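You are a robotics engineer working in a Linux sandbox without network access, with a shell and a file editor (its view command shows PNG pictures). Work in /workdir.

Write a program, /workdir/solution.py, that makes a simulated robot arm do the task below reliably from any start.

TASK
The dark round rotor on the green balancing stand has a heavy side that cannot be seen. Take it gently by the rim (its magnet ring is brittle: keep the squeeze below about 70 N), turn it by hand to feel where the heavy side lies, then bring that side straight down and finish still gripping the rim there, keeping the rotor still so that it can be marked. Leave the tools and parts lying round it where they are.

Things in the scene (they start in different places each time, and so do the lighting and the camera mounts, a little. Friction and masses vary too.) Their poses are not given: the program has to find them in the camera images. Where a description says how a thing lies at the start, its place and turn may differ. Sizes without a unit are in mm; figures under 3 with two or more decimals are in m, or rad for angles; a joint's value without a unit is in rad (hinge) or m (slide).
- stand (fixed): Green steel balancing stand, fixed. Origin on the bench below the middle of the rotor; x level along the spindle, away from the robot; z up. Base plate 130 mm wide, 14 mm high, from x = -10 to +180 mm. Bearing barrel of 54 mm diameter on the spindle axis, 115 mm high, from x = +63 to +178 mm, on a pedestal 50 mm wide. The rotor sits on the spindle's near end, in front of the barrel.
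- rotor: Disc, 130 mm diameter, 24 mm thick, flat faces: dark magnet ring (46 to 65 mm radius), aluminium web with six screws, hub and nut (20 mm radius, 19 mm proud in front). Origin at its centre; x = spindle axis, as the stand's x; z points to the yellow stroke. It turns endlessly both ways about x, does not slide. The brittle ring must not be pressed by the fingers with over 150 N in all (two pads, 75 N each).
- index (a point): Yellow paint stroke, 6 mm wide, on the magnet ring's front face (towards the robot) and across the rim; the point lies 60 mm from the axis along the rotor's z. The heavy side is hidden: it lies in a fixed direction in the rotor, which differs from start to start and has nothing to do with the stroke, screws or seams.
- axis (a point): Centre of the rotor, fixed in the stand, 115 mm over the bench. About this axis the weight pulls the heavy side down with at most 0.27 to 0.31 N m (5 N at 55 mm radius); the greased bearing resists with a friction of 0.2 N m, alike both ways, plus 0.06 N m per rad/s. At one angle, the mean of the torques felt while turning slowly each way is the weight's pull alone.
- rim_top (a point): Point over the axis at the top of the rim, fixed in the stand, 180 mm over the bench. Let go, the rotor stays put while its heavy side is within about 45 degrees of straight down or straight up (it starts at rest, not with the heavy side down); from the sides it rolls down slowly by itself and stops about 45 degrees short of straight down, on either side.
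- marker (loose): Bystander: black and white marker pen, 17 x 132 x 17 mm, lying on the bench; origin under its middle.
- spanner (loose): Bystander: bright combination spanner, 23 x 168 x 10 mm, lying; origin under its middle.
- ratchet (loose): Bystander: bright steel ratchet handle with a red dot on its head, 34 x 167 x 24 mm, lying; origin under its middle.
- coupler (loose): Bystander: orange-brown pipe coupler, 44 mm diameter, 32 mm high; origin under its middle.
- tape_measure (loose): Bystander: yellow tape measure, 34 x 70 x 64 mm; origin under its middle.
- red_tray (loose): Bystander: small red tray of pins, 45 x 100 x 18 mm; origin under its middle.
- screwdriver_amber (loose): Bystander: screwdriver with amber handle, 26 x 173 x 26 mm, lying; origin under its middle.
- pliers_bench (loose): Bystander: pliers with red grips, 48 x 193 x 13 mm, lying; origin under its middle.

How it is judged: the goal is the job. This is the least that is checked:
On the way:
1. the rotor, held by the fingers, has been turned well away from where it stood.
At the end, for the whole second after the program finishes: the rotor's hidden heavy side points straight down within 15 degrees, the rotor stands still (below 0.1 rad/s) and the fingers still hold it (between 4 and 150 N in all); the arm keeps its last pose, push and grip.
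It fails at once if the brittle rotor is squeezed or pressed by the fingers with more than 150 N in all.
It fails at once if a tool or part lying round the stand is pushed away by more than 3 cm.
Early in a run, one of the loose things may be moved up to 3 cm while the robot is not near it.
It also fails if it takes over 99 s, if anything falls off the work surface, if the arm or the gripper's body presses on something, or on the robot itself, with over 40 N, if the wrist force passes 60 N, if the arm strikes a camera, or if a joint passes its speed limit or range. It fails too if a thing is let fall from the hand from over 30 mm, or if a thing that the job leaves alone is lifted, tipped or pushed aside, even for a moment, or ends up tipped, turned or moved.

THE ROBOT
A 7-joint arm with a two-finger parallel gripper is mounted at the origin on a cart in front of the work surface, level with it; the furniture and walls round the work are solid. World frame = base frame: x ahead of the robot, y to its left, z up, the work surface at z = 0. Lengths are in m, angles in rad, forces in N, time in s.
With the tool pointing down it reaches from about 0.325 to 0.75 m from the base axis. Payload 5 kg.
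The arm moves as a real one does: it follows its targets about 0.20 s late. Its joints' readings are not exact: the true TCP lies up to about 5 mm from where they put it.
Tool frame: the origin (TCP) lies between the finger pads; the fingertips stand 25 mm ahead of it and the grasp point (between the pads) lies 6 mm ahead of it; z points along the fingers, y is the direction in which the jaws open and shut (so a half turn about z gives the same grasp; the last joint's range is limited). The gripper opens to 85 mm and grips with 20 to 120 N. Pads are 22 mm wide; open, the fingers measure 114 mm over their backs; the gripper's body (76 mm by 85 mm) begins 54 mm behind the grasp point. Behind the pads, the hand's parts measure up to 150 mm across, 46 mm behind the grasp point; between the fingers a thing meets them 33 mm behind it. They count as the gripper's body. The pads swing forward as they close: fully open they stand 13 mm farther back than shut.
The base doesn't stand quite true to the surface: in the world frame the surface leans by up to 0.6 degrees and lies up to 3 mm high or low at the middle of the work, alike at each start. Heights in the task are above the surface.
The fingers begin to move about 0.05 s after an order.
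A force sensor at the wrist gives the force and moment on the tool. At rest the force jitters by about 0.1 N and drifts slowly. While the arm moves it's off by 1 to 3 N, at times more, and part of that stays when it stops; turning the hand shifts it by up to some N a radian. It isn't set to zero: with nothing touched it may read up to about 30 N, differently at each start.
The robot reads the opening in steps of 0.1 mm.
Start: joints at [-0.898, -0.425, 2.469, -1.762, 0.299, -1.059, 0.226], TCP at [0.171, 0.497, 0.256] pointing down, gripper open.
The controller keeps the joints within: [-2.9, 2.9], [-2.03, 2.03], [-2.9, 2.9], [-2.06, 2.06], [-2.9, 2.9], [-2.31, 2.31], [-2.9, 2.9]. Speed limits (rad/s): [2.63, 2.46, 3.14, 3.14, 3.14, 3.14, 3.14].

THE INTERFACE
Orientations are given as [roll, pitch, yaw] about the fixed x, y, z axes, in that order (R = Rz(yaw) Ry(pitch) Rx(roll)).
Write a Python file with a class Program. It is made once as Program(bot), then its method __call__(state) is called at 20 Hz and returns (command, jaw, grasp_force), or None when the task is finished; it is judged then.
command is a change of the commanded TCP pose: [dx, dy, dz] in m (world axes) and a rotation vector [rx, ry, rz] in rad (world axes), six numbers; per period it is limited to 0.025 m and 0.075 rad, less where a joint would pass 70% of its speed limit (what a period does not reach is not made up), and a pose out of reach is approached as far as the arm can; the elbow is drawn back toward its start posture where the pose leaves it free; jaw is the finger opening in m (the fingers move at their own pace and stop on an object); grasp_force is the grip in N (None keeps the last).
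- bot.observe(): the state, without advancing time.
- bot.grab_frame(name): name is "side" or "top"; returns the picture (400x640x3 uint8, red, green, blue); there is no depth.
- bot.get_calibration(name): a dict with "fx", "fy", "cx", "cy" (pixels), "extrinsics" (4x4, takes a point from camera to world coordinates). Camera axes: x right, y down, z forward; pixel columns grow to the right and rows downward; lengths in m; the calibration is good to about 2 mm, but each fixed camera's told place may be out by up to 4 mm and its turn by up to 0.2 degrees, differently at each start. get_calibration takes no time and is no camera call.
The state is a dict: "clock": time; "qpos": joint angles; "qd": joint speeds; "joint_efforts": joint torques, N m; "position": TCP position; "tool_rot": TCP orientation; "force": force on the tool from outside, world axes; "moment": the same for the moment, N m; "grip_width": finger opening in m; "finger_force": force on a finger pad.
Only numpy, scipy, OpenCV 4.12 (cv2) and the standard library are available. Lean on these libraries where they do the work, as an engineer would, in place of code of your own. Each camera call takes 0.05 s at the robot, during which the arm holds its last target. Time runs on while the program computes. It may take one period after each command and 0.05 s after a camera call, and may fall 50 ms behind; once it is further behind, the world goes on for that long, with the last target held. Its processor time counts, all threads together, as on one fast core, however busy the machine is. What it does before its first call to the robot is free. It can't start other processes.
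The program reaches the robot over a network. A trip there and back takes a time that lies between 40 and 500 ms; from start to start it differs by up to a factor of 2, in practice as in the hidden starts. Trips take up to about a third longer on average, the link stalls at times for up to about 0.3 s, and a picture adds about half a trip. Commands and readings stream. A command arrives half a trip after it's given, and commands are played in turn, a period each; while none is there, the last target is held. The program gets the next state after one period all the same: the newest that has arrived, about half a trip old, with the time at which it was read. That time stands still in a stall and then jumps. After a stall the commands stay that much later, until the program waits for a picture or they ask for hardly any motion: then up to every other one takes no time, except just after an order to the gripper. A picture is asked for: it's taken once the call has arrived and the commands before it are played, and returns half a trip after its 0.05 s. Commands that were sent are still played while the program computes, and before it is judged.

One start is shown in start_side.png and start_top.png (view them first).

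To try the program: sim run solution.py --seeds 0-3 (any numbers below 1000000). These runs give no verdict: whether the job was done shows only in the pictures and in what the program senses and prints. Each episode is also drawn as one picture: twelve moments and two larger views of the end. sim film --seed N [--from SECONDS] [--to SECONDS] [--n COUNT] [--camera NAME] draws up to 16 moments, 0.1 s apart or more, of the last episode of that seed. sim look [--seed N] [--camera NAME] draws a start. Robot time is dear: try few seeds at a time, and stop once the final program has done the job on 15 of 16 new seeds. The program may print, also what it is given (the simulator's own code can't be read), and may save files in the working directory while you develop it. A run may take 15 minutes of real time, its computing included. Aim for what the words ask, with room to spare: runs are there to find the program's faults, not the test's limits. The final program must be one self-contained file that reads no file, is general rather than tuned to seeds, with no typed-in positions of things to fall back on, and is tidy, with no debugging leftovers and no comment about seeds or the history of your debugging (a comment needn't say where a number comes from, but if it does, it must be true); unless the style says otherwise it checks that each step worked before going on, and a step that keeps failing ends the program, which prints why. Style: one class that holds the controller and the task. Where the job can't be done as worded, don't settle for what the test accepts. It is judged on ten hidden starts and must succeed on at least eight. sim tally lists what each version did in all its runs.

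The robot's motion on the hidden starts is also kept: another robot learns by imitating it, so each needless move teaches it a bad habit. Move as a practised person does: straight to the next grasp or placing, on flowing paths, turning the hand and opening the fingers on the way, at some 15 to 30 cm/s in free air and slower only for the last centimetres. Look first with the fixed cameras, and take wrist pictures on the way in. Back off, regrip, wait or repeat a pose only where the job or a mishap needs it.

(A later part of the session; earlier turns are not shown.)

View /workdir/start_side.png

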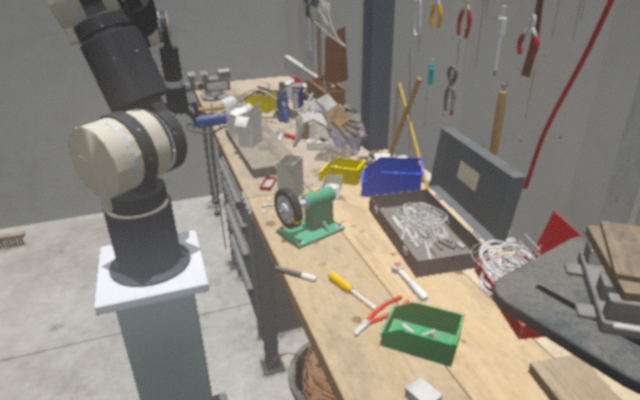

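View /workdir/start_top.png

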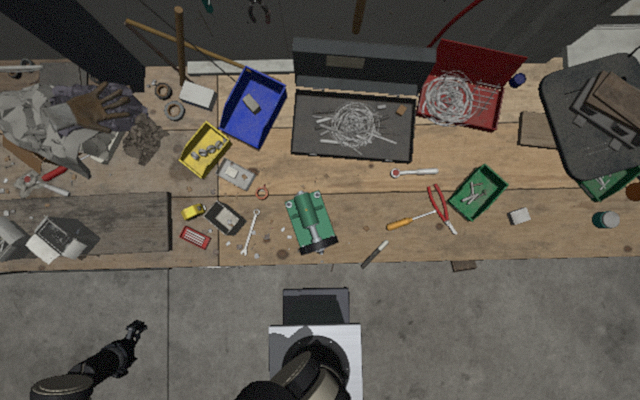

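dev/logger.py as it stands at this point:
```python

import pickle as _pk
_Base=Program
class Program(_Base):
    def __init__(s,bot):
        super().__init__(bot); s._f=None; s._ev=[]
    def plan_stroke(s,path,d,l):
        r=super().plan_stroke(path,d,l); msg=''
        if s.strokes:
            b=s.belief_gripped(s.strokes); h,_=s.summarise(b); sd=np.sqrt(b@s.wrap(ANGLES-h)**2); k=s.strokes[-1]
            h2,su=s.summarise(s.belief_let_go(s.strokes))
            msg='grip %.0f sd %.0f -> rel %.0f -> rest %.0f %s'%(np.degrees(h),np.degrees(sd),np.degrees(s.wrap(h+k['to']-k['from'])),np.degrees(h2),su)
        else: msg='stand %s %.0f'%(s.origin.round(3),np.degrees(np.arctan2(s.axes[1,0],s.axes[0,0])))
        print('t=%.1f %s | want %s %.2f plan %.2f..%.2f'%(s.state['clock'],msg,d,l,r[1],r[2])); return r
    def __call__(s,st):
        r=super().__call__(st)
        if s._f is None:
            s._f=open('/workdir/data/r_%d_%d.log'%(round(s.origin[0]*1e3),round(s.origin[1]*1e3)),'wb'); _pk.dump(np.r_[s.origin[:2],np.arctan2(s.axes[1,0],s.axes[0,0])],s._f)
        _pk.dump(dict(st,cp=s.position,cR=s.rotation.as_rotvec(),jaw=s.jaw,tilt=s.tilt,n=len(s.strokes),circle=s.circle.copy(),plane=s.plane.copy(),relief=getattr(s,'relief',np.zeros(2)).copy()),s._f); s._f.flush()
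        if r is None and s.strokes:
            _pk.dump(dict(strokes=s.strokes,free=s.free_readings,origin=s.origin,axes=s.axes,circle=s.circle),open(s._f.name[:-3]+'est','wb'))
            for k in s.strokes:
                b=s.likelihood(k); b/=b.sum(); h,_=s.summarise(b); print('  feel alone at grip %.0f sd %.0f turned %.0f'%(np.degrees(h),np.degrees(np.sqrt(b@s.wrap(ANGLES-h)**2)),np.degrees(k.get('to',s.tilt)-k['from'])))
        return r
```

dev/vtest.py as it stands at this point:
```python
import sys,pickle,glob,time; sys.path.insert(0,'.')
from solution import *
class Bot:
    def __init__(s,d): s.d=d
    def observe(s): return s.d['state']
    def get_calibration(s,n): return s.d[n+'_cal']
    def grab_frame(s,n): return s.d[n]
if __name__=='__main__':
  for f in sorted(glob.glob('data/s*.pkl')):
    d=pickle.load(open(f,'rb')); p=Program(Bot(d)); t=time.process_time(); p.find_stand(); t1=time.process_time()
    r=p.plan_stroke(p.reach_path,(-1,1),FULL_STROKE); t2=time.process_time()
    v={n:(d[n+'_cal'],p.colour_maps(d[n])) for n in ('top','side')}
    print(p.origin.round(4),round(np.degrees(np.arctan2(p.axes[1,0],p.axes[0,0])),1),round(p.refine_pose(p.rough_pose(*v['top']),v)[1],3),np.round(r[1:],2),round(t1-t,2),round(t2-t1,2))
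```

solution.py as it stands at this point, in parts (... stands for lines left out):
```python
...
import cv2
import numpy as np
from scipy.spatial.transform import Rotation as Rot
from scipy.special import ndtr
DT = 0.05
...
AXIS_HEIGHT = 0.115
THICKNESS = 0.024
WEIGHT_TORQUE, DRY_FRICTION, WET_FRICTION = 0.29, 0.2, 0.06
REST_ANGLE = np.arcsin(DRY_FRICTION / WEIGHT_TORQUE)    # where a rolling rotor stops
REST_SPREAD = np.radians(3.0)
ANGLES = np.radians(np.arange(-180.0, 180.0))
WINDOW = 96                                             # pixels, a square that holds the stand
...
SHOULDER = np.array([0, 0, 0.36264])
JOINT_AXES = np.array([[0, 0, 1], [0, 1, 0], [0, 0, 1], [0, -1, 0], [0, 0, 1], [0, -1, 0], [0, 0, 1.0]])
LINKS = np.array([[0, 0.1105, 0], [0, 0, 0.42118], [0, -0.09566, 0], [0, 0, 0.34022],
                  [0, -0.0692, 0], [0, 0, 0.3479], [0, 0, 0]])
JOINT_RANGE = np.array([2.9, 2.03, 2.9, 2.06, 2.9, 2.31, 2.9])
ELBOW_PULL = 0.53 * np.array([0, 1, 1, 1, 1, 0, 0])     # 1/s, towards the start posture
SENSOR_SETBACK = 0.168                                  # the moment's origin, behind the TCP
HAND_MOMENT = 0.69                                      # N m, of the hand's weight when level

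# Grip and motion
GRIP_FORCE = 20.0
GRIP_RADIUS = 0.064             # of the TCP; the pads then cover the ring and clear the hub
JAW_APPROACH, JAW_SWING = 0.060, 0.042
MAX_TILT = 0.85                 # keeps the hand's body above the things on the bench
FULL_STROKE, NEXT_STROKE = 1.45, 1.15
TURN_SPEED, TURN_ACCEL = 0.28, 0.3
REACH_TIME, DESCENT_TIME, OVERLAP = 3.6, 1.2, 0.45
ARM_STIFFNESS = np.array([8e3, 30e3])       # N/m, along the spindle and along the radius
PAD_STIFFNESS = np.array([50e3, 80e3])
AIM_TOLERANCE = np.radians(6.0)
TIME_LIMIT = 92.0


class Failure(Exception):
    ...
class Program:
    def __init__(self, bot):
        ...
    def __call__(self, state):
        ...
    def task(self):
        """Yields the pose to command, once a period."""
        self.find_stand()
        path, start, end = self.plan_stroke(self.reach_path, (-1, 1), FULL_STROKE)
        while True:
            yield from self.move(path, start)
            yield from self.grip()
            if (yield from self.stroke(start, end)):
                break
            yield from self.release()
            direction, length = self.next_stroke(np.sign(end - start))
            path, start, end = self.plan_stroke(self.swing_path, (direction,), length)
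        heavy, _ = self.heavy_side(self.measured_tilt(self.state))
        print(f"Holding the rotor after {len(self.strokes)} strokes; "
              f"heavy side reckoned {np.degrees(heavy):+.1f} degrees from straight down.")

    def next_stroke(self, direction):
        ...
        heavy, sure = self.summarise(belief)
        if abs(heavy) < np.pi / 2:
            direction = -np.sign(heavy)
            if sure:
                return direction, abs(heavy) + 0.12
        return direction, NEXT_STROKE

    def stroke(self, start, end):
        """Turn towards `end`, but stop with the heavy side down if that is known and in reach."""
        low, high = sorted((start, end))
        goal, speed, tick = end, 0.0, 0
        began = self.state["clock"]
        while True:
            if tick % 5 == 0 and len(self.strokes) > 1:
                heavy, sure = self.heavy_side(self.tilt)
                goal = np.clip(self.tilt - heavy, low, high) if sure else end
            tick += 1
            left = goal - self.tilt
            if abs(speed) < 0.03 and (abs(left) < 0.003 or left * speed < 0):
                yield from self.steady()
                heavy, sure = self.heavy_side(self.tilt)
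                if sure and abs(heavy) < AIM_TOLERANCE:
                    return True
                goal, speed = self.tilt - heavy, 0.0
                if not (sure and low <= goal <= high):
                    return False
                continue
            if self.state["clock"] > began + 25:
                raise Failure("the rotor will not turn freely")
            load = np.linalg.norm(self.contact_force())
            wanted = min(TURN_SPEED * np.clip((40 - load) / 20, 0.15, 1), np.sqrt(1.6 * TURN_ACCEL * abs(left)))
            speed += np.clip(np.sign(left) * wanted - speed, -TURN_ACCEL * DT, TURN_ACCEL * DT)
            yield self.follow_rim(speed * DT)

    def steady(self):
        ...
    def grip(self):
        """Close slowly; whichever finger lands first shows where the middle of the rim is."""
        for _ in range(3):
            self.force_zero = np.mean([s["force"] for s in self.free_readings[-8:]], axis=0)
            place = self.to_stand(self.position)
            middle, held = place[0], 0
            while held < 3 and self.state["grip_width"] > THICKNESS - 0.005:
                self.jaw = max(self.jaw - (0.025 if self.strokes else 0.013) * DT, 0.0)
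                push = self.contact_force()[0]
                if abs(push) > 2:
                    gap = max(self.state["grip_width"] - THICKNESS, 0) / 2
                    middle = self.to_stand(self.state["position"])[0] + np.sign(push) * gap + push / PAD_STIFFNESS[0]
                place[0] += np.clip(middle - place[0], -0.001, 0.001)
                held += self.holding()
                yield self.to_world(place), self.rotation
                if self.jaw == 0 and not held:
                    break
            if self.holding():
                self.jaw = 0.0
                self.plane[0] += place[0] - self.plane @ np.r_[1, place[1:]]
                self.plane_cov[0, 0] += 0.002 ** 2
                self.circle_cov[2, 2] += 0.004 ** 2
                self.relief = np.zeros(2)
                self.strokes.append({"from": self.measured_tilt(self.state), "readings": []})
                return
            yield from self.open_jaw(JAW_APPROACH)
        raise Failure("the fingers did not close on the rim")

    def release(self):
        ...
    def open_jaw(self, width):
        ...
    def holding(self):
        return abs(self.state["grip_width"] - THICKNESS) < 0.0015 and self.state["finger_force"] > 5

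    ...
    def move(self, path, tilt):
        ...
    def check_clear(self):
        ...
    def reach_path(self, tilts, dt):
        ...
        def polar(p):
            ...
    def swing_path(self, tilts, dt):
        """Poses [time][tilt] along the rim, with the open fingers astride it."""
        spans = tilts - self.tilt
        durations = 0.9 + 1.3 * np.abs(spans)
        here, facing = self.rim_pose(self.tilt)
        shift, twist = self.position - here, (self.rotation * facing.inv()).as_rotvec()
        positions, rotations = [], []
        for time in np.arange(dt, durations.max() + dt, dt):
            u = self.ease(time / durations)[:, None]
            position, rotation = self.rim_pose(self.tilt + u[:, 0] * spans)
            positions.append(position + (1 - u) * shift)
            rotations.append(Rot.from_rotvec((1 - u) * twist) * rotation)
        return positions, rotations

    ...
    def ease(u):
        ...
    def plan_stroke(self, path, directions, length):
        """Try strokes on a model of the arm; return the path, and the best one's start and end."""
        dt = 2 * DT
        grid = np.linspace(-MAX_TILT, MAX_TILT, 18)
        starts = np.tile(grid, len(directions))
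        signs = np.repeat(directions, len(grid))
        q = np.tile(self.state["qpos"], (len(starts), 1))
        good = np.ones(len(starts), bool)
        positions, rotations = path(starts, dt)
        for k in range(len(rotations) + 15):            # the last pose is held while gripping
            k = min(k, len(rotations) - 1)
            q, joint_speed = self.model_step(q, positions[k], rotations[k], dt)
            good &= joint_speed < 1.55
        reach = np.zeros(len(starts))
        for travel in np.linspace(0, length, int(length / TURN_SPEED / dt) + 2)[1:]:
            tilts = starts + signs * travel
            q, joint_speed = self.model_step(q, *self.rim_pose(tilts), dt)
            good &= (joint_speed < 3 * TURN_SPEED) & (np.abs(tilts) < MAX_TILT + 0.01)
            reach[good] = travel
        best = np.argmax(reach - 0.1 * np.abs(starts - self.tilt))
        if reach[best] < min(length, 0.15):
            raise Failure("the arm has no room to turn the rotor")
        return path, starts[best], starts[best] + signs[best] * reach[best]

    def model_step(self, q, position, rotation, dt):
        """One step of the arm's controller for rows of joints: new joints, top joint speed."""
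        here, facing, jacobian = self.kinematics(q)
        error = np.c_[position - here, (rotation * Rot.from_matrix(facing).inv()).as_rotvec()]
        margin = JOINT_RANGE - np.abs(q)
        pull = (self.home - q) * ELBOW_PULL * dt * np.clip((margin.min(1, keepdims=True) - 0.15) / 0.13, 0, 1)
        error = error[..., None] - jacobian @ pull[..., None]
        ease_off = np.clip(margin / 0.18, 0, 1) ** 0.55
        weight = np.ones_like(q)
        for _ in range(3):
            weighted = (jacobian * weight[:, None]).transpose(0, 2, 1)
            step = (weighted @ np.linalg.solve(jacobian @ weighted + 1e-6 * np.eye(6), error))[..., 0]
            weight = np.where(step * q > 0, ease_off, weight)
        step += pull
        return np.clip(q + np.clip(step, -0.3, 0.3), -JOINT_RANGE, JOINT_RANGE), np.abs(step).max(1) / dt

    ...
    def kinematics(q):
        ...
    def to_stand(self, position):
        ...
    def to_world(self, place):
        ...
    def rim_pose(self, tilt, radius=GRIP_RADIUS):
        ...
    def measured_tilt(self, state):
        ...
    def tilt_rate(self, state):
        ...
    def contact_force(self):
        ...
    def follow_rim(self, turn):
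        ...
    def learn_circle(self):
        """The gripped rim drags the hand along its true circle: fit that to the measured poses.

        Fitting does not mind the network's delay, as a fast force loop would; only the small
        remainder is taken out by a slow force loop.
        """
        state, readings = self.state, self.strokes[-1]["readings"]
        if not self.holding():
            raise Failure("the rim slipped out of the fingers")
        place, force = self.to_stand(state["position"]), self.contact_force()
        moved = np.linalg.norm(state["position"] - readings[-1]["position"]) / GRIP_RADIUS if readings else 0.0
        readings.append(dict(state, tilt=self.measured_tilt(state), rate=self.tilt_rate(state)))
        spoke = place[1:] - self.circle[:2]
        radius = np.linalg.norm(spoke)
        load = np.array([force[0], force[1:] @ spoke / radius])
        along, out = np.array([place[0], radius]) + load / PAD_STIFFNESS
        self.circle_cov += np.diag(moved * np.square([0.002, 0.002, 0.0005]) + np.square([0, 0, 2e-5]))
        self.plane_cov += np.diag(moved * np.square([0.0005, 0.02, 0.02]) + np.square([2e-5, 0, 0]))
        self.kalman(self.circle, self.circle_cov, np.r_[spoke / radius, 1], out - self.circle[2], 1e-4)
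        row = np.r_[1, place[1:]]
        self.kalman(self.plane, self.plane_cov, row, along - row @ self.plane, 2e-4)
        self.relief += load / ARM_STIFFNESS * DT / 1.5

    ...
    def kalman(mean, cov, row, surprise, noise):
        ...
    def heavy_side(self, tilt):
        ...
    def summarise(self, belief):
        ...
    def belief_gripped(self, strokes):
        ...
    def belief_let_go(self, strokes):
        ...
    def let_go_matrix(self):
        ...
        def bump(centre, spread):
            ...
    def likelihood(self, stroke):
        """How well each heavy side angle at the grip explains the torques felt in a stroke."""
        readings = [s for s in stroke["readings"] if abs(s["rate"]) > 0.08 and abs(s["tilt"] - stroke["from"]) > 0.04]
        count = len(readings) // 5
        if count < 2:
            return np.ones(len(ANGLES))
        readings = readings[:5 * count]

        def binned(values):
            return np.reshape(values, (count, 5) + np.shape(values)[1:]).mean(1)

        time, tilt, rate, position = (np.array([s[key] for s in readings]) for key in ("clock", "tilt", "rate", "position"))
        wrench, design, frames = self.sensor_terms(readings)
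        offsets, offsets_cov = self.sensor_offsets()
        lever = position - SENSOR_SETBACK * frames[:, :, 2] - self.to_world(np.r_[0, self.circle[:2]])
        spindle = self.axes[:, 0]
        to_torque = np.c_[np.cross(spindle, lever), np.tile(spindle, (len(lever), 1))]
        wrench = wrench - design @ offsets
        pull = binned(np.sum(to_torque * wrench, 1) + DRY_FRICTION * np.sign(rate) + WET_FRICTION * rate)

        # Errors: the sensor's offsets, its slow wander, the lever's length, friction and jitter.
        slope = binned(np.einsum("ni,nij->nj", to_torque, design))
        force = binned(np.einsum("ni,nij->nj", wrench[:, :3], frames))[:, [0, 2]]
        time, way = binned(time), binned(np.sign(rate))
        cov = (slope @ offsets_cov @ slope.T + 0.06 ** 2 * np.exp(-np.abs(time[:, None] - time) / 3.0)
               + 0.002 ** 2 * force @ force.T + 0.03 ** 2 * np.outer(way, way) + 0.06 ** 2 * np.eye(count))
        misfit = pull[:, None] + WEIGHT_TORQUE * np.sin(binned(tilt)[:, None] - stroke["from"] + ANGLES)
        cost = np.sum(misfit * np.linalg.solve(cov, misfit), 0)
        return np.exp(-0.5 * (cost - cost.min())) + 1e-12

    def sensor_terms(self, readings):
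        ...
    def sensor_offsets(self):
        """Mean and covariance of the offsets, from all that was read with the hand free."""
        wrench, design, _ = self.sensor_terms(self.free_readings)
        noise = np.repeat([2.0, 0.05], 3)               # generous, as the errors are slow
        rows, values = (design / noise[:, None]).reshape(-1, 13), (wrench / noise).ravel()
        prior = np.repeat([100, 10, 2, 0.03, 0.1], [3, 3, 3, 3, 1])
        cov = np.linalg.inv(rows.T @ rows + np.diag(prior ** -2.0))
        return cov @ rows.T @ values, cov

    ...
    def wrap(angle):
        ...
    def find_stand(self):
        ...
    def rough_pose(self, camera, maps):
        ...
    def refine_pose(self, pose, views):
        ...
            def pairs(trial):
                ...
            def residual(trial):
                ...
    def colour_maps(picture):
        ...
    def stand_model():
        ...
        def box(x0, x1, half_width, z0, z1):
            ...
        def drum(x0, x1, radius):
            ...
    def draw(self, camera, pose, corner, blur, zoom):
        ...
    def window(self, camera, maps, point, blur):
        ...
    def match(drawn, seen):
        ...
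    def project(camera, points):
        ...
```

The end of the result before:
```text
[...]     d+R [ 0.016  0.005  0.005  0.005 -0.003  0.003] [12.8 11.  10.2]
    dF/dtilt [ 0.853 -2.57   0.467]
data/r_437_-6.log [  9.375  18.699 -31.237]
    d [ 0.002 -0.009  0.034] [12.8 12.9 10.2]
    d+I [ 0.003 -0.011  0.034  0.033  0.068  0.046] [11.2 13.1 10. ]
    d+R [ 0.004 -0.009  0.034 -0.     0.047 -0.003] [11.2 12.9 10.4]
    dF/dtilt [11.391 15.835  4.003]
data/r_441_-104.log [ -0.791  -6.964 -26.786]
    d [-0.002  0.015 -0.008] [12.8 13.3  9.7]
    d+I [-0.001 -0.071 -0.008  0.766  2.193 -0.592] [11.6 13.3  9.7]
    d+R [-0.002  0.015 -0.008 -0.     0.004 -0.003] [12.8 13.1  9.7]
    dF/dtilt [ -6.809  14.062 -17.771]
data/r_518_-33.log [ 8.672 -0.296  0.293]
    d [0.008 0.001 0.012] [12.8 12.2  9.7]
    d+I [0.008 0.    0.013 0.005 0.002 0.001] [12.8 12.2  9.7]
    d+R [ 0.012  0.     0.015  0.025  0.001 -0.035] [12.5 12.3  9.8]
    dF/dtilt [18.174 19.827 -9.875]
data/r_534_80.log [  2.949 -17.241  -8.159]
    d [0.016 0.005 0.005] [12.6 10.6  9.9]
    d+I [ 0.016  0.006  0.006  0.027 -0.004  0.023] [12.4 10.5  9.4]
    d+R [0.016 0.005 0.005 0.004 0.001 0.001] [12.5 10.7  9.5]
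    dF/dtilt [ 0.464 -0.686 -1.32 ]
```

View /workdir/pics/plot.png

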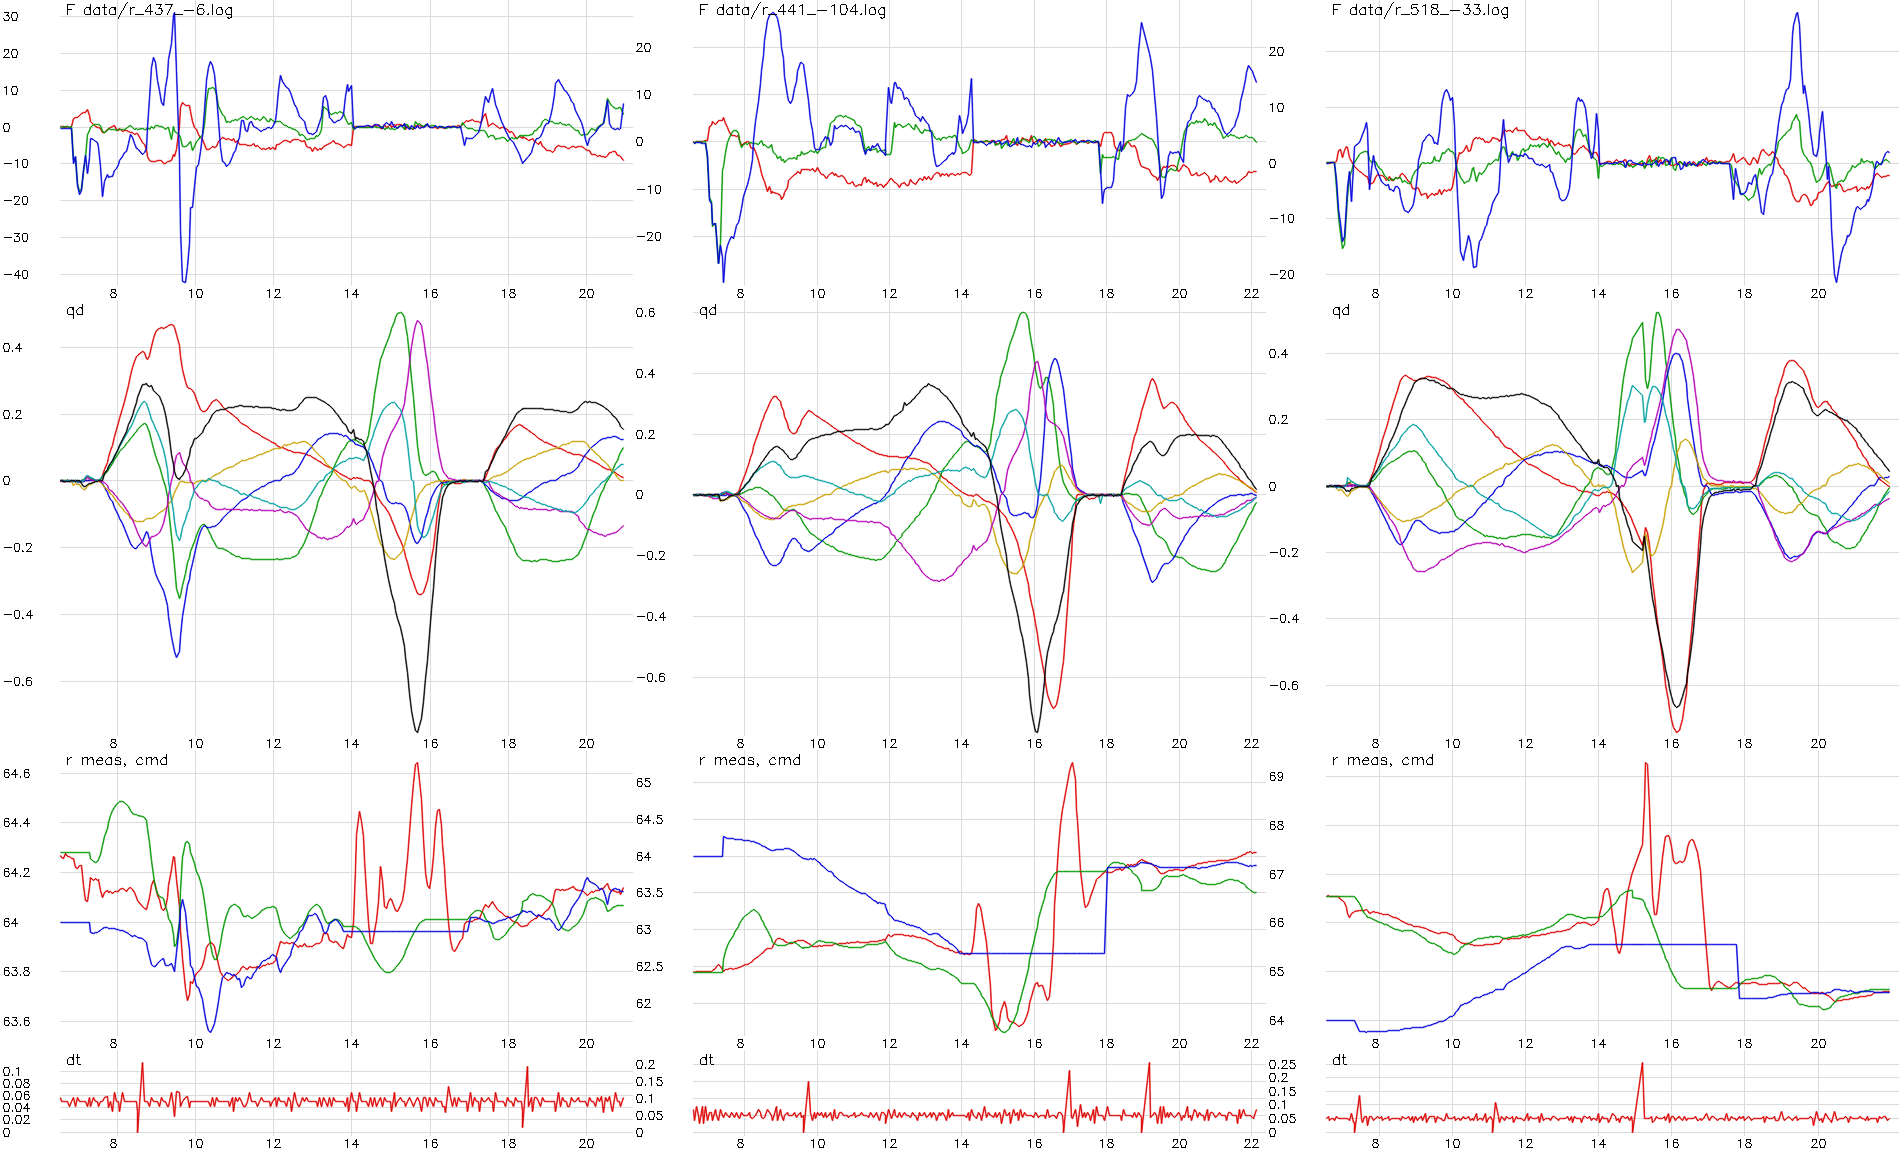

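```bash
cd /workdir; python3 - <<'E'
s=open('solution.py').read()
def rep(a,b):
    global s
    assert s.count(a)==1,a
    s=s.replace(a,b)
rep("TURN_SPEED, TURN_ACCEL = 0.28, 0.3\n","TURN_SPEED, TURN_ACCEL = 0.24, 0.22\nGENTLE_JOINT_ACCEL = 0.35       # above this the arm strays from the circle and loads the rim\nROLL_TIME = 1.8                 # the least time let go, for a rolling rotor to come to rest\n")
rep("path, start, end = self.plan_stroke(self.reach_path, (-1, 1), FULL_STROKE)\n        while True:\n","path, directions, length = self.reach_path, (-1, 1), FULL_STROKE\n        while True:\n            start, end, speed = self.plan_stroke(path, directions, length)\n")
rep("self.stroke(start, end)):","self.stroke(start, end, speed)):")
rep("path, start, end = self.plan_stroke(self.swing_path, (direction,), length)","path, directions = self.swing_path, (direction,)")
rep("def stroke(self, start, end):","def stroke(self, start, end, top_speed):")
rep("min(TURN_SPEED * np.clip((40 - load) / 20, 0.15, 1)","min(top_speed * np.clip((35 - load) / 20, 0.15, 1)")
rep("began + 25","began + 30")
rep('''            while held < 3 and self.state["grip_width"] > THICKNESS - 0.005:
''','''            for _ in range(80):
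''')
rep('''                held += self.holding()
                yield self.to_world(place), self.rotation
                if self.jaw == 0 and not held:
                    break
''','''                yield self.to_world(place), self.rotation
                held = held + 1 if self.holding() else 0
                if held == 3 or self.closed_on_nothing():
                    break
''')
rep('''        return abs(self.state["grip_width"] - THICKNESS) < 0.0015 and self.state["finger_force"] > 5
''','''        return abs(self.state["grip_width"] - THICKNESS) < 0.001 and self.state["finger_force"] > 8

    def closed_on_nothing(self):
        return self.state["grip_width"] < THICKNESS - 0.004
''')
rep("        if not self.holding():\n            raise Failure(\"the rim","        if self.closed_on_nothing():\n            raise Failure(\"the rim")
rep("        heavy, _ = self.heavy_side(self.measured_tilt(self.state))\n","        if not self.holding():\n            raise Failure(\"the fingers no longer hold the rim\")\n        heavy, _ = self.heavy_side(self.measured_tilt(self.state))\n")
rep("durations = 0.9 + 1.3 * np.abs(spans)","durations = np.maximum(0.9 + 1.3 * np.abs(spans), ROLL_TIME)")
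rep("return the path, and the best one's start and end.","return the best one's start, end and speed.")
rep("q, joint_speed = self.model_step(q, positions[k], rotations[k], dt)\n            good &= joint_speed < 1.55","q, rates = self.model_step(q, positions[k], rotations[k], dt)\n            good &= np.abs(rates).max(1) < 1.55")
a=s.index("        reach = np.zeros(len(starts))"); b=s.index("    def model_step")
s=s[:a]+'''        reach, accel = np.zeros(len(starts)), np.full(len(starts), GENTLE_JOINT_ACCEL)
        for k, travel in enumerate(np.linspace(0, length, int(length / TURN_SPEED / dt) + 2)[1:]):
            tilts, before = starts + signs * travel, rates
            q, rates = self.model_step(q, *self.rim_pose(tilts), dt)
            good &= (np.abs(rates).max(1) < 3 * TURN_SPEED) & (np.abs(tilts) < MAX_TILT + 0.01)
            reach[good] = travel
            if k > 1:
                accel[good] = np.maximum(accel, np.abs(rates - before)[:, :4].max(1) / dt)[good]
        pace = np.maximum(np.sqrt(GENTLE_JOINT_ACCEL / accel), 0.55)
        best = np.argmax(reach + 0.3 * pace * (reach > 0) - 0.1 * np.abs(starts - self.tilt))
        if reach[best] < min(length, 0.15):
            raise Failure("the arm has no room to turn the rotor")
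        return starts[best], starts[best] + signs[best] * reach[best], TURN_SPEED * pace[best]

'''+s[b:]
rep("new joints, top joint speed.","the new joints and their speeds.")
rep("np.abs(step).max(1) / dt","step / dt")
rep("prior = np.repeat([100, 10, 2, 0.03, 0.1]","prior = np.repeat([100, 0.06, 1.5, 0.03, 0.02]")
rep("0.06 ** 2 * np.exp(","0.05 ** 2 * np.exp(")
open('solution.py','w').write(s)
s=open('dev/logger.py').read()
rep("plan %.2f..%.2f'%(s.state['clock'],msg,d,l,r[1],r[2])","plan %.2f..%.2f w %.2f'%(s.state['clock'],msg,np.array(d),l,*r)")
rep("            for k in s.strokes:","            print('  circle',(s.circle*1e3).round(1),'axial',round((s.plane@[1,0,.064])*1e3,1))\n            for k in s.strokes:")
open('dev/logger.py','w').write(s)
E
sed -i 's/np.round(r\[1:\],2)/np.round(r,2)/' dev/vtest.py; OMP_NUM_THREADS=1 python3 dev/vtest.py
cat > dev/mock.py <<'E'
import sys,io,contextlib; sys.path.insert(0,'.')
from solution import *
Q0=np.array([-0.898,-0.425,2.469,-1.762,0.299,-1.059,0.226])
def episode(seed,verbose=False):
    g=np.random.default_rng(seed)
    o=np.array([g.uniform(.43,.58),g.uniform(-.11,.09),.115]); yaw=g.uniform(-.4,.4); A=g.uniform(.27,.31); rest=np.arcsin(.2/A)
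    phi=np.pi+g.uniform(-rest,rest) if seed%4 else g.choice([-1,1])*g.uniform(.3,rest); phi0=phi
    delay=int(g.integers(4,16)); F0=g.uniform(-20,20,3)-[0,0,11]; d=g.normal(0,.015,3); b=g.normal(0,1,3)*g.choice([.5,1,2.5])
    p,R,_=Program.kinematics(Q0[None]); p=p[0]; R=Rot.from_matrix(R[0]); q=Q0.copy(); qd=np.zeros(7); w=.085; t=0; slow=np.zeros(3); fast=np.zeros(3)
    def state(tau=0,ff=0):
        pp,RR,_=Program.kinematics(q[None]); RR=RR[0]; pp=pp[0]; ax=np.array([np.cos(yaw),np.sin(yaw),0])
        f=np.cross(ax,-RR[:,2])*tau/.058
        return dict(clock=t,qpos=q.copy(),qd=qd.copy(),position=pp,tool_rot=Rot.from_matrix(RR).as_euler('xyz'),grip_width=w,finger_force=ff,
          force=F0+(RR-R0)@b+slow+fast+f,moment=np.cross(RR@d,F0)+.69*np.cross(RR[:,2],[0,0,-1])+np.cross(RR[:,2]*.174,f)+g.normal(0,.012,3))
    R0=R.as_matrix(); st=state()
    class Bot:
        def observe(s): return st
    class P(Program):
        def find_stand(s):
            s.origin=o; s.axes=Rot.from_euler('z',yaw).as_matrix(); s.upright=Rot.from_euler('xyz',[np.pi,0,yaw+np.pi/2])
        def plan_stroke(s,*a):
            r=super().plan_stroke(*a); plans.append((round(np.degrees(s.wrap(phi))),*np.round(r,2).tolist())); return r
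    plans=[]; pr=P(Bot()); buf=[(np.zeros(6),.085)]*delay; out=io.StringIO(); th=0; lost=0
    with contextlib.redirect_stdout(out):
      while True:
        r=pr(st)
        if r is None: break
        buf.append(r[:2]); c,jaw=buf.pop(0); p=p+c[:3]; R=Rot.from_rotvec(c[3:])*R; t+=DT
        qn,_=pr.model_step(q[None],p[None],R,DT); qn=q+(qn[0]-q)/max(1,abs(qn[0]-q).max()/.09); qd=(qn-q)/DT; q=qn
        pp,RR,_=Program.kinematics(q[None]); e=np.linalg.norm(pp[0]-p)
        if e>.003: lost+=e; p=pp[0]; R=Rot.from_matrix(RR[0])
        w=max(w+np.clip(jaw-w,-.007,.007),.024); thn=pr.measured_tilt(state()); om=(thn-th)/DT; th=thn
        v=min(np.linalg.norm(qd)/.5,2); a=np.exp(-v*DT/2); slow=a*slow+np.sqrt(1-a*a)*g.normal(0,NOISE,3); fast=.5*fast+g.normal(0,.1+.35*v,3)
        if w<=.024: phi+=om*DT; st=state(-(A*np.sin(phi)+.2*np.tanh(om/.01)+.06*om),20)
        else:
            x=-A*np.sin(phi); phi+=np.sign(x)*max(abs(x)-.2,0)/.06*DT; st=state()
    return seed,round(np.degrees(pr.wrap(phi)),1),len(pr.strokes),round(t),round(lost,3),o[:2].round(2).tolist(),round(yaw,2),plans,out.getvalue()[:40].strip()
NOISE=float(sys.argv[2]) if len(sys.argv)>2 else .25
if __name__=='__main__':
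    from multiprocessing import Pool
    with Pool(4) as P: R=P.map(episode,range(int(sys.argv[1])))
    for r in R:
        if abs(r[1])>8 or r[2]>3 or r[4]>0 or 'Giving' in r[-1]: print(r)
    e=np.array([r[1] for r in R]); print('fail',(abs(e)>15).sum(),'rms',np.sqrt(np.mean(e[abs(e)<15]**2)),'strokes',np.bincount([r[2] for r in R]),'tmax',max(r[3] for r in R))
E
time OMP_NUM_THREADS=1 python3 dev/mock.py 200
```

```text
[ 0.5182 -0.0332  0.115 ] -10.1 0.968 [ 0.65 -0.8   0.24] 0.31 0.24
[0.5345 0.0801 0.115 ] 21.2 0.964 [ 0.65 -0.8   0.24] 0.31 0.24
[ 0.4367 -0.0058  0.115 ] -9.0 0.97 [ 0.75 -0.7   0.13] 0.32 0.26
[ 0.4405 -0.104   0.115 ] -19.0 0.977 [ 0.65 -0.8   0.24] 0.3 0.24
[0.5098 0.0679 0.115 ] -8.8 0.968 [ 0.65 -0.8   0.24] 0.29 0.25
[0.539  0.0016 0.115 ] -6.3 0.969 [ 0.65 -0.8   0.24] 0.3 0.22
[0.5721 0.0741 0.115 ] 4.9 0.962 [ 0.65 -0.8   0.24] 0.31 0.22
[ 0.4778 -0.0132  0.115 ] -12.8 0.96 [ 0.65 -0.8   0.24] 0.29 0.23
[0.5181 0.0853 0.115 ] 13.3 0.937 [ 0.65 -0.8   0.24] 0.2 0.21
[ 0.4656 -0.0526  0.115 ] 21.4 0.936 [ 0.65 -0.13  0.24] 0.24 0.2
[ 0.4538 -0.0039  0.115 ] 10.9 0.935 [ 0.85 -0.6   0.24] 0.23 0.21
[ 0.493  -0.0597  0.115 ] -21.3 0.966 [ 0.65 -0.8   0.24] 0.26 0.2
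[0.4698 0.0099 0.115 ] -15.4 0.975 [ 0.65 -0.8   0.24] 0.26 0.19
[ 0.5629 -0.0545  0.115 ] 17.5 0.964 [ 0.45 -0.86  0.24] 0.25 0.15
[0.5684 0.0585 0.115 ] -11.6 0.978 [ 0.65 -0.8   0.24] 0.18 0.14
[0.5511 0.0506 0.115 ] -21.7 0.968 [ 0.65 -0.8   0.24] 0.18 0.14
(0, np.float64(-4.1), 2, 27, np.float64(0.004), [0.53, -0.06], -0.37, [(-45, 0.65, -0.8, 0.24), (-127, -0.75, 0.4, 0.24)], 'Holding the rotor after 2 strokes; heavy')
(2, np.float64(3.7), 2, 34, np.float64(0.005), [0.47, -0.05], 0.25, [(-171, 0.65, -0.8, 0.13), (103, 0.35, -0.8, 0.13)], 'Holding the rotor after 2 strokes; heavy')
(3, np.float64(-0.7), 2, 24, np.float64(0.006), [0.44, -0.06], 0.24, [(145, 0.65, -0.06, 0.24), (100, 0.55, -0.6, 0.13)], 'Holding the rotor after 2 strokes; heavy')
(4, np.float64(-4.4), 3, 31, np.float64(0.007), [0.57, -0.01], 0.38, [(-28, 0.55, -0.85, 0.24), (-106, 0.35, -0.8, 0.24), (-47, -0.35, 0.52, 0.24)], 'Holding the rotor after 3 strokes; heavy')
(6, np.float64(1.5), 3, 35, np.float64(0.004), [0.51, -0.04], -0.1, [(-137, 0.65, -0.8, 0.24), (140, 0.35, -0.8, 0.24), (71, 0.05, -0.83, 0.24)], 'Holding the rotor after 3 strokes; heavy')
(9, np.float64(-2.5), 2, 28, np.float64(0.005), [0.56, -0.05], 0.08, [(-162, 0.55, -0.85, 0.24), (114, 0.05, -0.83, 0.24)], 'Holding the rotor after 2 strokes; heavy')
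(11, np.float64(3.2), 2, 26, np.float64(0.004), [0.45, -0.01], 0.08, [(147, 0.75, -0.7, 0.24), (61, 0.35, -0.8, 0.24)], 'Holding the rotor after 2 strokes; heavy')
(13, np.float64(2.2), 2, 28, np.float64(0.004), [0.56, 0.06], 0.25, [(142, 0.65, -0.8, 0.24), (57, 0.35, -0.8, 0.24)], 'Holding the rotor after 2 strokes; heavy')
(14, np.float64(-3.7), 2, 25, np.float64(0.006), [0.55, -0.04], 0.16, [(-168, 0.55, -0.85, 0.24), (107, 0.05, -0.83, 0.24)], 'Holding the rotor after 2 strokes; heavy')
(21, np.float64(4.1), 3, 35, np.float64(0.005), [0.55, 0.01], 0.17, [(-168, 0.65, -0.8, 0.24), (106, -0.75, 0.13, 0.24), (94, 0.15, -0.73, 0.24)], 'Holding the rotor after 3 strokes; heavy')
(24, np.float64(0.4), 2, 26, np.float64(0.003), [0.48, -0.03], 0.06, [(-32, 0.65, -0.8, 0.24), (-112, -0.75, 0.4, 0.24)], 'Holding the rotor after 2 strokes; heavy')
(26, np.float64(-1.3), 2, 26, np.float64(0.004), [0.5, -0.06], -0.35, [(-154, 0.65, -0.8, 0.24), (121, 0.05, -0.83, 0.24)], 'Holding the rotor after 2 strokes; heavy')
(27, np.float64(-2.1), 4, 42, 0, [0.53, -0.05], -0.3, [(-141, 0.65, -0.8, 0.24), (136, -0.75, 0.4, 0.24), (-158, -0.75, 0.4, 0.24), (-89, -0.45, 0.43, 0.24)], 'Holding the rotor after 4 strokes; heavy')
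(31, np.float64(0.6), 2, 27, np.float64(0.006), [0.57, -0.1], 0.14, [(-164, 0.45, -0.86, 0.24), (118, 0.35, -0.8, 0.24)], 'Holding the rotor after 2 strokes; heavy')
(33, np.float64(-2.5), 2, 27, np.float64(0.007), [0.5, 0.0], 0.33, [(-172, 0.75, -0.7, 0.23), (102, 0.75, -0.4, 0.24)], 'Holding the rotor after 2 strokes; heavy')
(34, np.float64(0.3), 4, 31, 0, [0.43, 0.06], -0.21, [(179, -0.85, -0.26, 0.24), (-147, -0.85, -0.25, 0.24), (-110, -0.85, -0.25, 0.24), (-8, -0.55, -0.28, 0.24)], 'Holding the rotor after 4 strokes; heavy')
(35, np.float64(-2.7), 2, 28, np.float64(0.01), [0.48, -0.02], 0.35, [(147, 0.65, -0.18, 0.24), (95, 0.85, -0.3, 0.21)], 'Holding the rotor after 2 strokes; heavy')
(36, np.float64(-0.3), 2, 31, np.float64(0.005), [0.46, -0.03], 0.32, [(31, 0.65, -0.8, 0.13), (-51, -0.65, 0.23, 0.24)], 'Holding the rotor after 2 strokes; heavy')
(40, np.float64(-2.9), 2, 27, np.float64(0.005), [0.54, 0.03], 0.35, [(-45, 0.65, -0.8, 0.24), (-127, -0.75, 0.4, 0.24)], 'Holding the rotor after 2 strokes; heavy')
(42, np.float64(-1.8), 2, 26, np.float64(0.005), [0.55, -0.02], 0.29, [(146, 0.55, -0.85, 0.24), (62, 0.05, -0.83, 0.24)], 'Holding the rotor after 2 strokes; heavy')
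(46, np.float64(-1.9), 2, 28, np.float64(0.006), [0.57, -0.09], -0.18, [(-143, 0.55, -0.85, 0.22), (137, 0.35, -0.8, 0.24)], 'Holding the rotor after 2 strokes; heavy')
(51, np.float64(2.0), 3, 37, np.float64(0.006), [0.57, -0.05], -0.2, [(-154, 0.65, -0.8, 0.22), (122, -0.75, 0.4, 0.24), (87, 0.05, -0.83, 0.24)], 'Holding the rotor after 3 strokes; heavy')
(56, np.float64(1.3), 3, 34, np.float64(0.007), [0.54, -0.11], 0.38, [(-23, 0.45, -0.86, 0.13), (-93, 0.35, -0.8, 0.13), (-42, -0.55, 0.32, 0.24)], 'Holding the rotor after 3 strokes; heavy')
(57, np.float64(1.2), 2, 27, np.float64(0.007), [0.53, -0.02], 0.27, [(170, 0.65, -0.8, 0.23), (83, 0.35, -0.8, 0.24)], 'Holding the rotor after 2 strokes; heavy')
(65, np.float64(2.1), 3, 36, np.float64(0.003), [0.44, -0.01], -0.1, [(-140, 0.75, -0.7, 0.24), (137, 0.35, -0.8, 0.24), (68, 0.05, -0.83, 0.24)], 'Holding the rotor after 3 strokes; heavy')
(67, np.float64(1.1), 2, 30, np.float64(0.005), [0.49, -0.08], 0.01, [(-171, 0.55, -0.85, 0.24), (105, 0.35, -0.8, 0.24)], 'Holding the rotor after 2 strokes; heavy')
(69, np.float64(-1.4), 2, 27, np.float64(0.004), [0.52, -0.0], 0.29, [(178, 0.65, -0.8, 0.24), (90, 0.05, -0.83, 0.24)], 'Holding the rotor after 2 strokes; heavy')
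(71, np.float64(-1.3), 2, 26, np.float64(0.003), [0.47, -0.0], 0.21, [(155, 0.75, -0.7, 0.24), (68, 0.85, -0.3, 0.23)], 'Holding the rotor after 2 strokes; heavy')
(72, np.float64(-3.8), 2, 27, np.float64(0.006), [0.56, -0.11], -0.21, [(-26, 0.55, -0.85, 0.21), (-104, -0.85, 0.3, 0.24)], 'Holding the rotor after 2 strokes; heavy')
(73, np.float64(-4.1), 2, 27, np.float64(0.004), [0.5, -0.05], -0.19, [(157, 0.65, -0.8, 0.24), (70, 0.35, -0.8, 0.24)], 'Holding the rotor after 2 strokes; heavy')
(75, np.float64(-1.3), 3, 34, np.float64(0.006), [0.46, -0.08], 0.13, [(-143, 0.65, -0.8, 0.2), (133, -0.75, 0.4, 0.24), (72, 0.05, -0.83, 0.24)], 'Holding the rotor after 3 strokes; heavy')
(77, np.float64(1.6), 2, 26, np.float64(0.003), [0.55, 0.0], -0.2, [(164, 0.65, -0.8, 0.24), (77, 0.05, -0.83, 0.24)], 'Holding the rotor after 2 strokes; heavy')
(79, np.float64(4.8), 2, 28, np.float64(0.006), [0.57, -0.1], 0.34, [(141, 0.45, -0.86, 0.21), (64, 0.35, -0.8, 0.24)], 'Holding the rotor after 2 strokes; heavy')
(80, np.float64(0.2), 2, 26, np.float64(0.004), [0.54, -0.11], -0.37, [(-23, 0.55, -0.85, 0.24), (-99, -0.85, 0.3, 0.24)], 'Holding the rotor after 2 strokes; heavy')
(81, np.float64(-0.1), 2, 25, np.float64(0.004), [0.5, -0.07], 0.33, [(175, 0.55, -0.28, 0.18), (126, 0.65, -0.33, 0.21)], 'Holding the rotor after 2 strokes; heavy')
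(85, np.float64(-4.3), 2, 27, np.float64(0.004), [0.44, -0.02], -0.03, [(-147, 0.75, -0.7, 0.24), (129, 0.35, -0.8, 0.24)], 'Holding the rotor after 2 strokes; heavy')
(86, np.float64(0.7), 2, 26, np.float64(0.003), [0.52, -0.07], 0.09, [(168, 0.55, -0.85, 0.24), (84, 0.05, -0.83, 0.24)], 'Holding the rotor after 2 strokes; heavy')
(88, np.float64(0.8), 2, 26, np.float64(0.004), [0.46, 0.03], 0.15, [(-20, 0.75, -0.7, 0.24), (-99, -0.65, 0.23, 0.24)], 'Holding the rotor after 2 strokes; heavy')
(93, np.float64(0.7), 2, 28, np.float64(0.007), [0.58, -0.0], -0.03, [(-166, 0.65, -0.8, 0.24), (108, 0.05, -0.83, 0.24)], 'Holding the rotor after 2 strokes; heavy')
(97, np.float64(-1.7), 3, 30, np.float64(0.006), [0.53, -0.02], 0.02, [(154, 0.65, -0.8, 0.24), (67, -0.75, 0.4, 0.24), (40, 0.05, -0.82, 0.24)], 'Holding the rotor after 3 strokes; heavy')
(101, np.float64(-1.1), 2, 26, np.float64(0.004), [0.57, -0.04], 0.23, [(162, 0.45, -0.86, 0.24), (83, 0.35, -0.8, 0.24)], 'Holding the rotor after 2 strokes; heavy')
(103, np.float64(-1.2), 2, 26, np.float64(0.004), [0.48, -0.07], -0.25, [(-151, 0.65, -0.8, 0.24), (124, 0.35, -0.8, 0.24)], 'Holding the rotor after 2 strokes; heavy')
(106, np.float64(-2.0), 4, 45, np.float64(0.005), [0.58, -0.1], -0.3, [(-139, 0.55, -0.85, 0.22), (140, -0.85, 0.3, 0.24), (-154, -0.85, 0.3, 0.24), (-84, -0.55, 0.33, 0.24)], 'Holding the rotor after 4 strokes; heavy')
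(107, np.float64(-1.0), 2, 26, np.float64(0.005), [0.53, -0.01], 0.0, [(179, 0.65, -0.8, 0.24), (92, 0.05, -0.83, 0.24)], 'Holding the rotor after 2 strokes; heavy')
(110, np.float64(0.3), 2, 26, np.float64(0.007), [0.57, -0.01], 0.17, [(157, 0.65, -0.8, 0.22), (70, 0.05, -0.83, 0.24)], 'Holding the rotor after 2 strokes; heavy')
(111, np.float64(-0.8), 2, 28, np.float64(0.006), [0.45, -0.08], 0.0, [(-157, 0.65, -0.8, 0.21), (117, 0.35, -0.8, 0.24)], 'Holding the rotor after 2 strokes; heavy')
(116, np.float64(2.5), 2, 31, np.float64(0.003), [0.46, 0.07], 0.37, [(-31, 0.85, -0.6, 0.13), (-110, -0.55, 0.6, 0.24)], 'Holding the rotor after 2 strokes; heavy')
(117, np.float64(0.4), 2, 25, np.float64(0.004), [0.56, -0.08], 0.08, [(-179, 0.45, -0.86, 0.24), (103, 0.35, -0.8, 0.24)], 'Holding the rotor after 2 strokes; heavy')
(119, np.float64(3.2), 2, 26, np.float64(0.007), [0.57, 0.04], 0.26, [(-156, 0.65, -0.8, 0.24), (119, 0.35, -0.8, 0.24)], 'Holding the rotor after 2 strokes; heavy')
(120, np.float64(2.1), 2, 27, np.float64(0.005), [0.56, -0.1], -0.2, [(-31, 0.55, -0.85, 0.22), (-108, -0.85, 0.03, 0.24)], 'Holding the rotor after 2 strokes; heavy')
(121, np.float64(1.6), 4, 43, np.float64(0.003), [0.52, -0.05], 0.26, [(-172, 0.55, -0.85, 0.24), (104, -0.85, 0.03, 0.24), (43, 0.05, -0.82, 0.24), (-7, -0.85, 0.3, 0.24)], 'Holding the rotor after 4 strokes; heavy')
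(122, np.float64(2.5), 2, 25, np.float64(0.005), [0.55, -0.07], -0.1, [(-150, 0.55, -0.85, 0.24), (129, 0.35, -0.8, 0.24)], 'Holding the rotor after 2 strokes; heavy')
(123, np.float64(2.3), 2, 26, np.float64(0.005), [0.53, -0.1], -0.22, [(150, 0.55, -0.85, 0.23), (67, 0.05, -0.83, 0.24)], 'Holding the rotor after 2 strokes; heavy')
(125, np.float64(2.8), 2, 25, np.float64(0.005), [0.56, -0.01], -0.09, [(143, 0.65, -0.8, 0.24), (58, 0.05, -0.83, 0.24)], 'Holding the rotor after 2 strokes; heavy')
(127, np.float64(-2.7), 2, 26, np.float64(0.004), [0.44, -0.07], -0.16, [(165, 0.65, -0.8, 0.24), (77, 0.05, -0.83, 0.24)], 'Holding the rotor after 2 strokes; heavy')
(128, np.float64(-0.9), 2, 25, np.float64(0.003), [0.53, -0.02], -0.05, [(-33, 0.65, -0.8, 0.24), (-113, -0.75, 0.13, 0.24)], 'Holding the rotor after 2 strokes; heavy')
(129, np.float64(-2.1), 2, 30, np.float64(0.004), [0.49, -0.06], 0.32, [(-157, 0.55, -0.85, 0.13), (119, 0.75, -0.4, 0.24)], 'Holding the rotor after 2 strokes; heavy')
(131, np.float64(1.8), 3, 32, np.float64(0.004), [0.53, 0.01], 0.03, [(141, 0.65, -0.8, 0.24), (56, -0.75, 0.11, 0.24), (46, 0.05, -0.81, 0.24)], 'Holding the rotor after 3 strokes; heavy')
(132, np.float64(2.6), 2, 27, np.float64(0.004), [0.45, 0.05], 0.2, [(-32, 0.85, -0.6, 0.24), (-111, -0.55, 0.6, 0.24)], 'Holding the rotor after 2 strokes; heavy')
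(133, np.float64(0.5), 2, 26, np.float64(0.005), [0.58, -0.01], -0.11, [(-172, 0.65, -0.8, 0.24), (101, 0.35, -0.8, 0.24)], 'Holding the rotor after 2 strokes; heavy')
(134, np.float64(-1.6), 2, 26, np.float64(0.006), [0.58, -0.01], 0.04, [(164, 0.65, -0.8, 0.24), (76, 0.35, -0.8, 0.24)], 'Holding the rotor after 2 strokes; heavy')
(135, np.float64(-3.8), 2, 32, np.float64(0.004), [0.51, -0.05], 0.32, [(158, 0.55, -0.85, 0.13), (73, 0.75, -0.4, 0.18)], 'Holding the rotor after 2 strokes; heavy')
(136, np.float64(-1.4), 2, 29, np.float64(0.005), [0.45, -0.1], -0.31, [(-31, 0.65, -0.8, 0.24), (-111, -0.65, 0.5, 0.13)], 'Holding the rotor after 2 strokes; heavy')
(137, np.float64(-0.4), 2, 26, np.float64(0.004), [0.56, -0.05], -0.06, [(177, 0.55, -0.85, 0.24), (92, 0.35, -0.8, 0.24)], 'Holding the rotor after 2 strokes; heavy')
(140, np.float64(-2.3), 2, 26, np.float64(0.005), [0.53, 0.01], 0.17, [(-33, 0.65, -0.8, 0.24), (-114, -0.75, 0.13, 0.24)], 'Holding the rotor after 2 strokes; heavy')
(142, np.float64(-2.2), 3, 39, np.float64(0.004), [0.43, -0.09], 0.12, [(-158, 0.65, -0.8, 0.13), (115, -0.55, 0.6, 0.24), (83, 0.25, -0.63, 0.24)], 'Holding the rotor after 3 strokes; heavy')
(144, np.float64(-2.3), 2, 26, np.float64(0.006), [0.55, -0.1], -0.16, [(-19, 0.55, -0.85, 0.22), (-96, -0.85, 0.03, 0.24)], 'Holding the rotor after 2 strokes; heavy')
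(145, np.float64(-2.1), 4, 50, np.float64(0.006), [0.52, -0.06], 0.3, [(-145, 0.55, -0.85, 0.24), (135, -0.85, 0.3, 0.24), (-159, -0.65, 0.5, 0.24), (-90, -0.45, 0.43, 0.24)], 'Holding the rotor after 4 strokes; heavy')
(146, np.float64(1.3), 2, 26, np.float64(0.004), [0.55, -0.03], -0.06, [(-144, 0.65, -0.8, 0.23), (133, 0.35, -0.8, 0.24)], 'Holding the rotor after 2 strokes; heavy')
(148, np.float64(0.5), 2, 26, np.float64(0.005), [0.53, -0.0], 0.19, [(41, 0.65, -0.8, 0.24), (-42, -0.75, 0.4, 0.24)], 'Holding the rotor after 2 strokes; heavy')
(149, np.float64(-1.5), 2, 30, np.float64(0.007), [0.44, -0.06], -0.22, [(176, 0.65, -0.8, 0.24), (89, 0.05, -0.83, 0.24)], 'Holding the rotor after 2 strokes; heavy')
(153, np.float64(-1.8), 2, 28, np.float64(0.003), [0.57, -0.0], -0.31, [(170, 0.65, -0.8, 0.24), (82, 0.05, -0.83, 0.24)], 'Holding the rotor after 2 strokes; heavy')
(158, np.float64(-0.6), 3, 33, np.float64(0.004), [0.58, 0.05], 0.08, [(-159, 0.65, -0.8, 0.24), (115, -0.75, 0.4, 0.24), (90, 0.15, -0.73, 0.24)], 'Holding the rotor after 3 strokes; heavy')
(159, np.float64(2.4), 3, 37, np.float64(0.004), [0.55, 0.01], -0.11, [(-136, 0.65, -0.8, 0.24), (141, 0.35, -0.8, 0.24), (72, 0.35, -0.8, 0.24)], 'Holding the rotor after 3 strokes; heavy')
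(164, np.float64(4.6), 2, 25, np.float64(0.005), [0.44, -0.04], -0.11, [(45, 0.75, -0.7, 0.23), (-38, -0.65, 0.5, 0.24)], 'Holding the rotor after 2 strokes; heavy')
(165, np.float64(-7.5), 2, 27, np.float64(0.004), [0.5, 0.01], 0.22, [(-151, 0.65, -0.8, 0.24), (124, 0.35, -0.8, 0.24)], 'Holding the rotor after 2 strokes; heavy')
(166, np.float64(2.7), 4, 38, 0, [0.54, -0.08], 0.16, [(-140, 0.55, -0.85, 0.21), (140, 0.35, -0.8, 0.24), (71, -0.75, 0.4, 0.24), (46, 0.05, -0.82, 0.24)], 'Holding the rotor after 4 strokes; heavy')
(168, np.float64(1.9), 2, 24, np.float64(0.005), [0.47, -0.1], 0.25, [(-26, 0.55, -0.23, 0.22), (-66, -0.55, 0.6, 0.24)], 'Holding the rotor after 2 strokes; heavy')
(173, np.float64(-0.5), 2, 31, np.float64(0.007), [0.44, -0.01], -0.18, [(166, 0.75, -0.7, 0.18), (79, 0.05, -0.83, 0.24)], 'Holding the rotor after 2 strokes; heavy')
(176, np.float64(1.9), 2, 26, np.float64(0.004), [0.57, -0.08], 0.35, [(-26, 0.45, -0.86, 0.24), (-96, -0.85, 0.3, 0.24)], 'Holding the rotor after 2 strokes; heavy')
(178, np.float64(-2.2), 2, 27, np.float64(0.005), [0.54, -0.1], -0.4, [(161, 0.55, -0.85, 0.24), (76, 0.05, -0.83, 0.24)], 'Holding the rotor after 2 strokes; heavy')
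(182, np.float64(1.7), 2, 26, np.float64(0.003), [0.45, -0.05], -0.02, [(-154, 0.65, -0.8, 0.24), (121, 0.35, -0.8, 0.24)], 'Holding the rotor after 2 strokes; heavy')
(186, np.float64(-1.6), 2, 27, np.float64(0.003), [0.51, 0.02], 0.3, [(-171, 0.65, -0.8, 0.24), (102, 0.35, -0.8, 0.24)], 'Holding the rotor after 2 strokes; heavy')
(188, np.float64(-0.9), 3, 35, np.float64(0.003), [0.44, 0.03], 0.27, [(28, 0.85, -0.6, 0.13), (-53, 0.25, -0.85, 0.24), (-43, -0.25, 0.61, 0.24)], 'Holding the rotor after 3 strokes; heavy')
(190, np.float64(-1.0), 2, 30, np.float64(0.007), [0.51, -0.09], 0.39, [(-172, 0.55, -0.85, 0.13), (103, 0.35, -0.8, 0.24)], 'Holding the rotor after 2 strokes; heavy')
(197, np.float64(-0.3), 2, 26, np.float64(0.005), [0.57, 0.05], 0.24, [(165, 0.65, -0.8, 0.24), (77, 0.05, -0.83, 0.24)], 'Holding the rotor after 2 strokes; heavy')
fail 0 rms 2.322315654686072 strokes [  0   0 160  34   6] tmax 50

real	2m56.006s
user	10m22.796s
sys	0m2.210s
```

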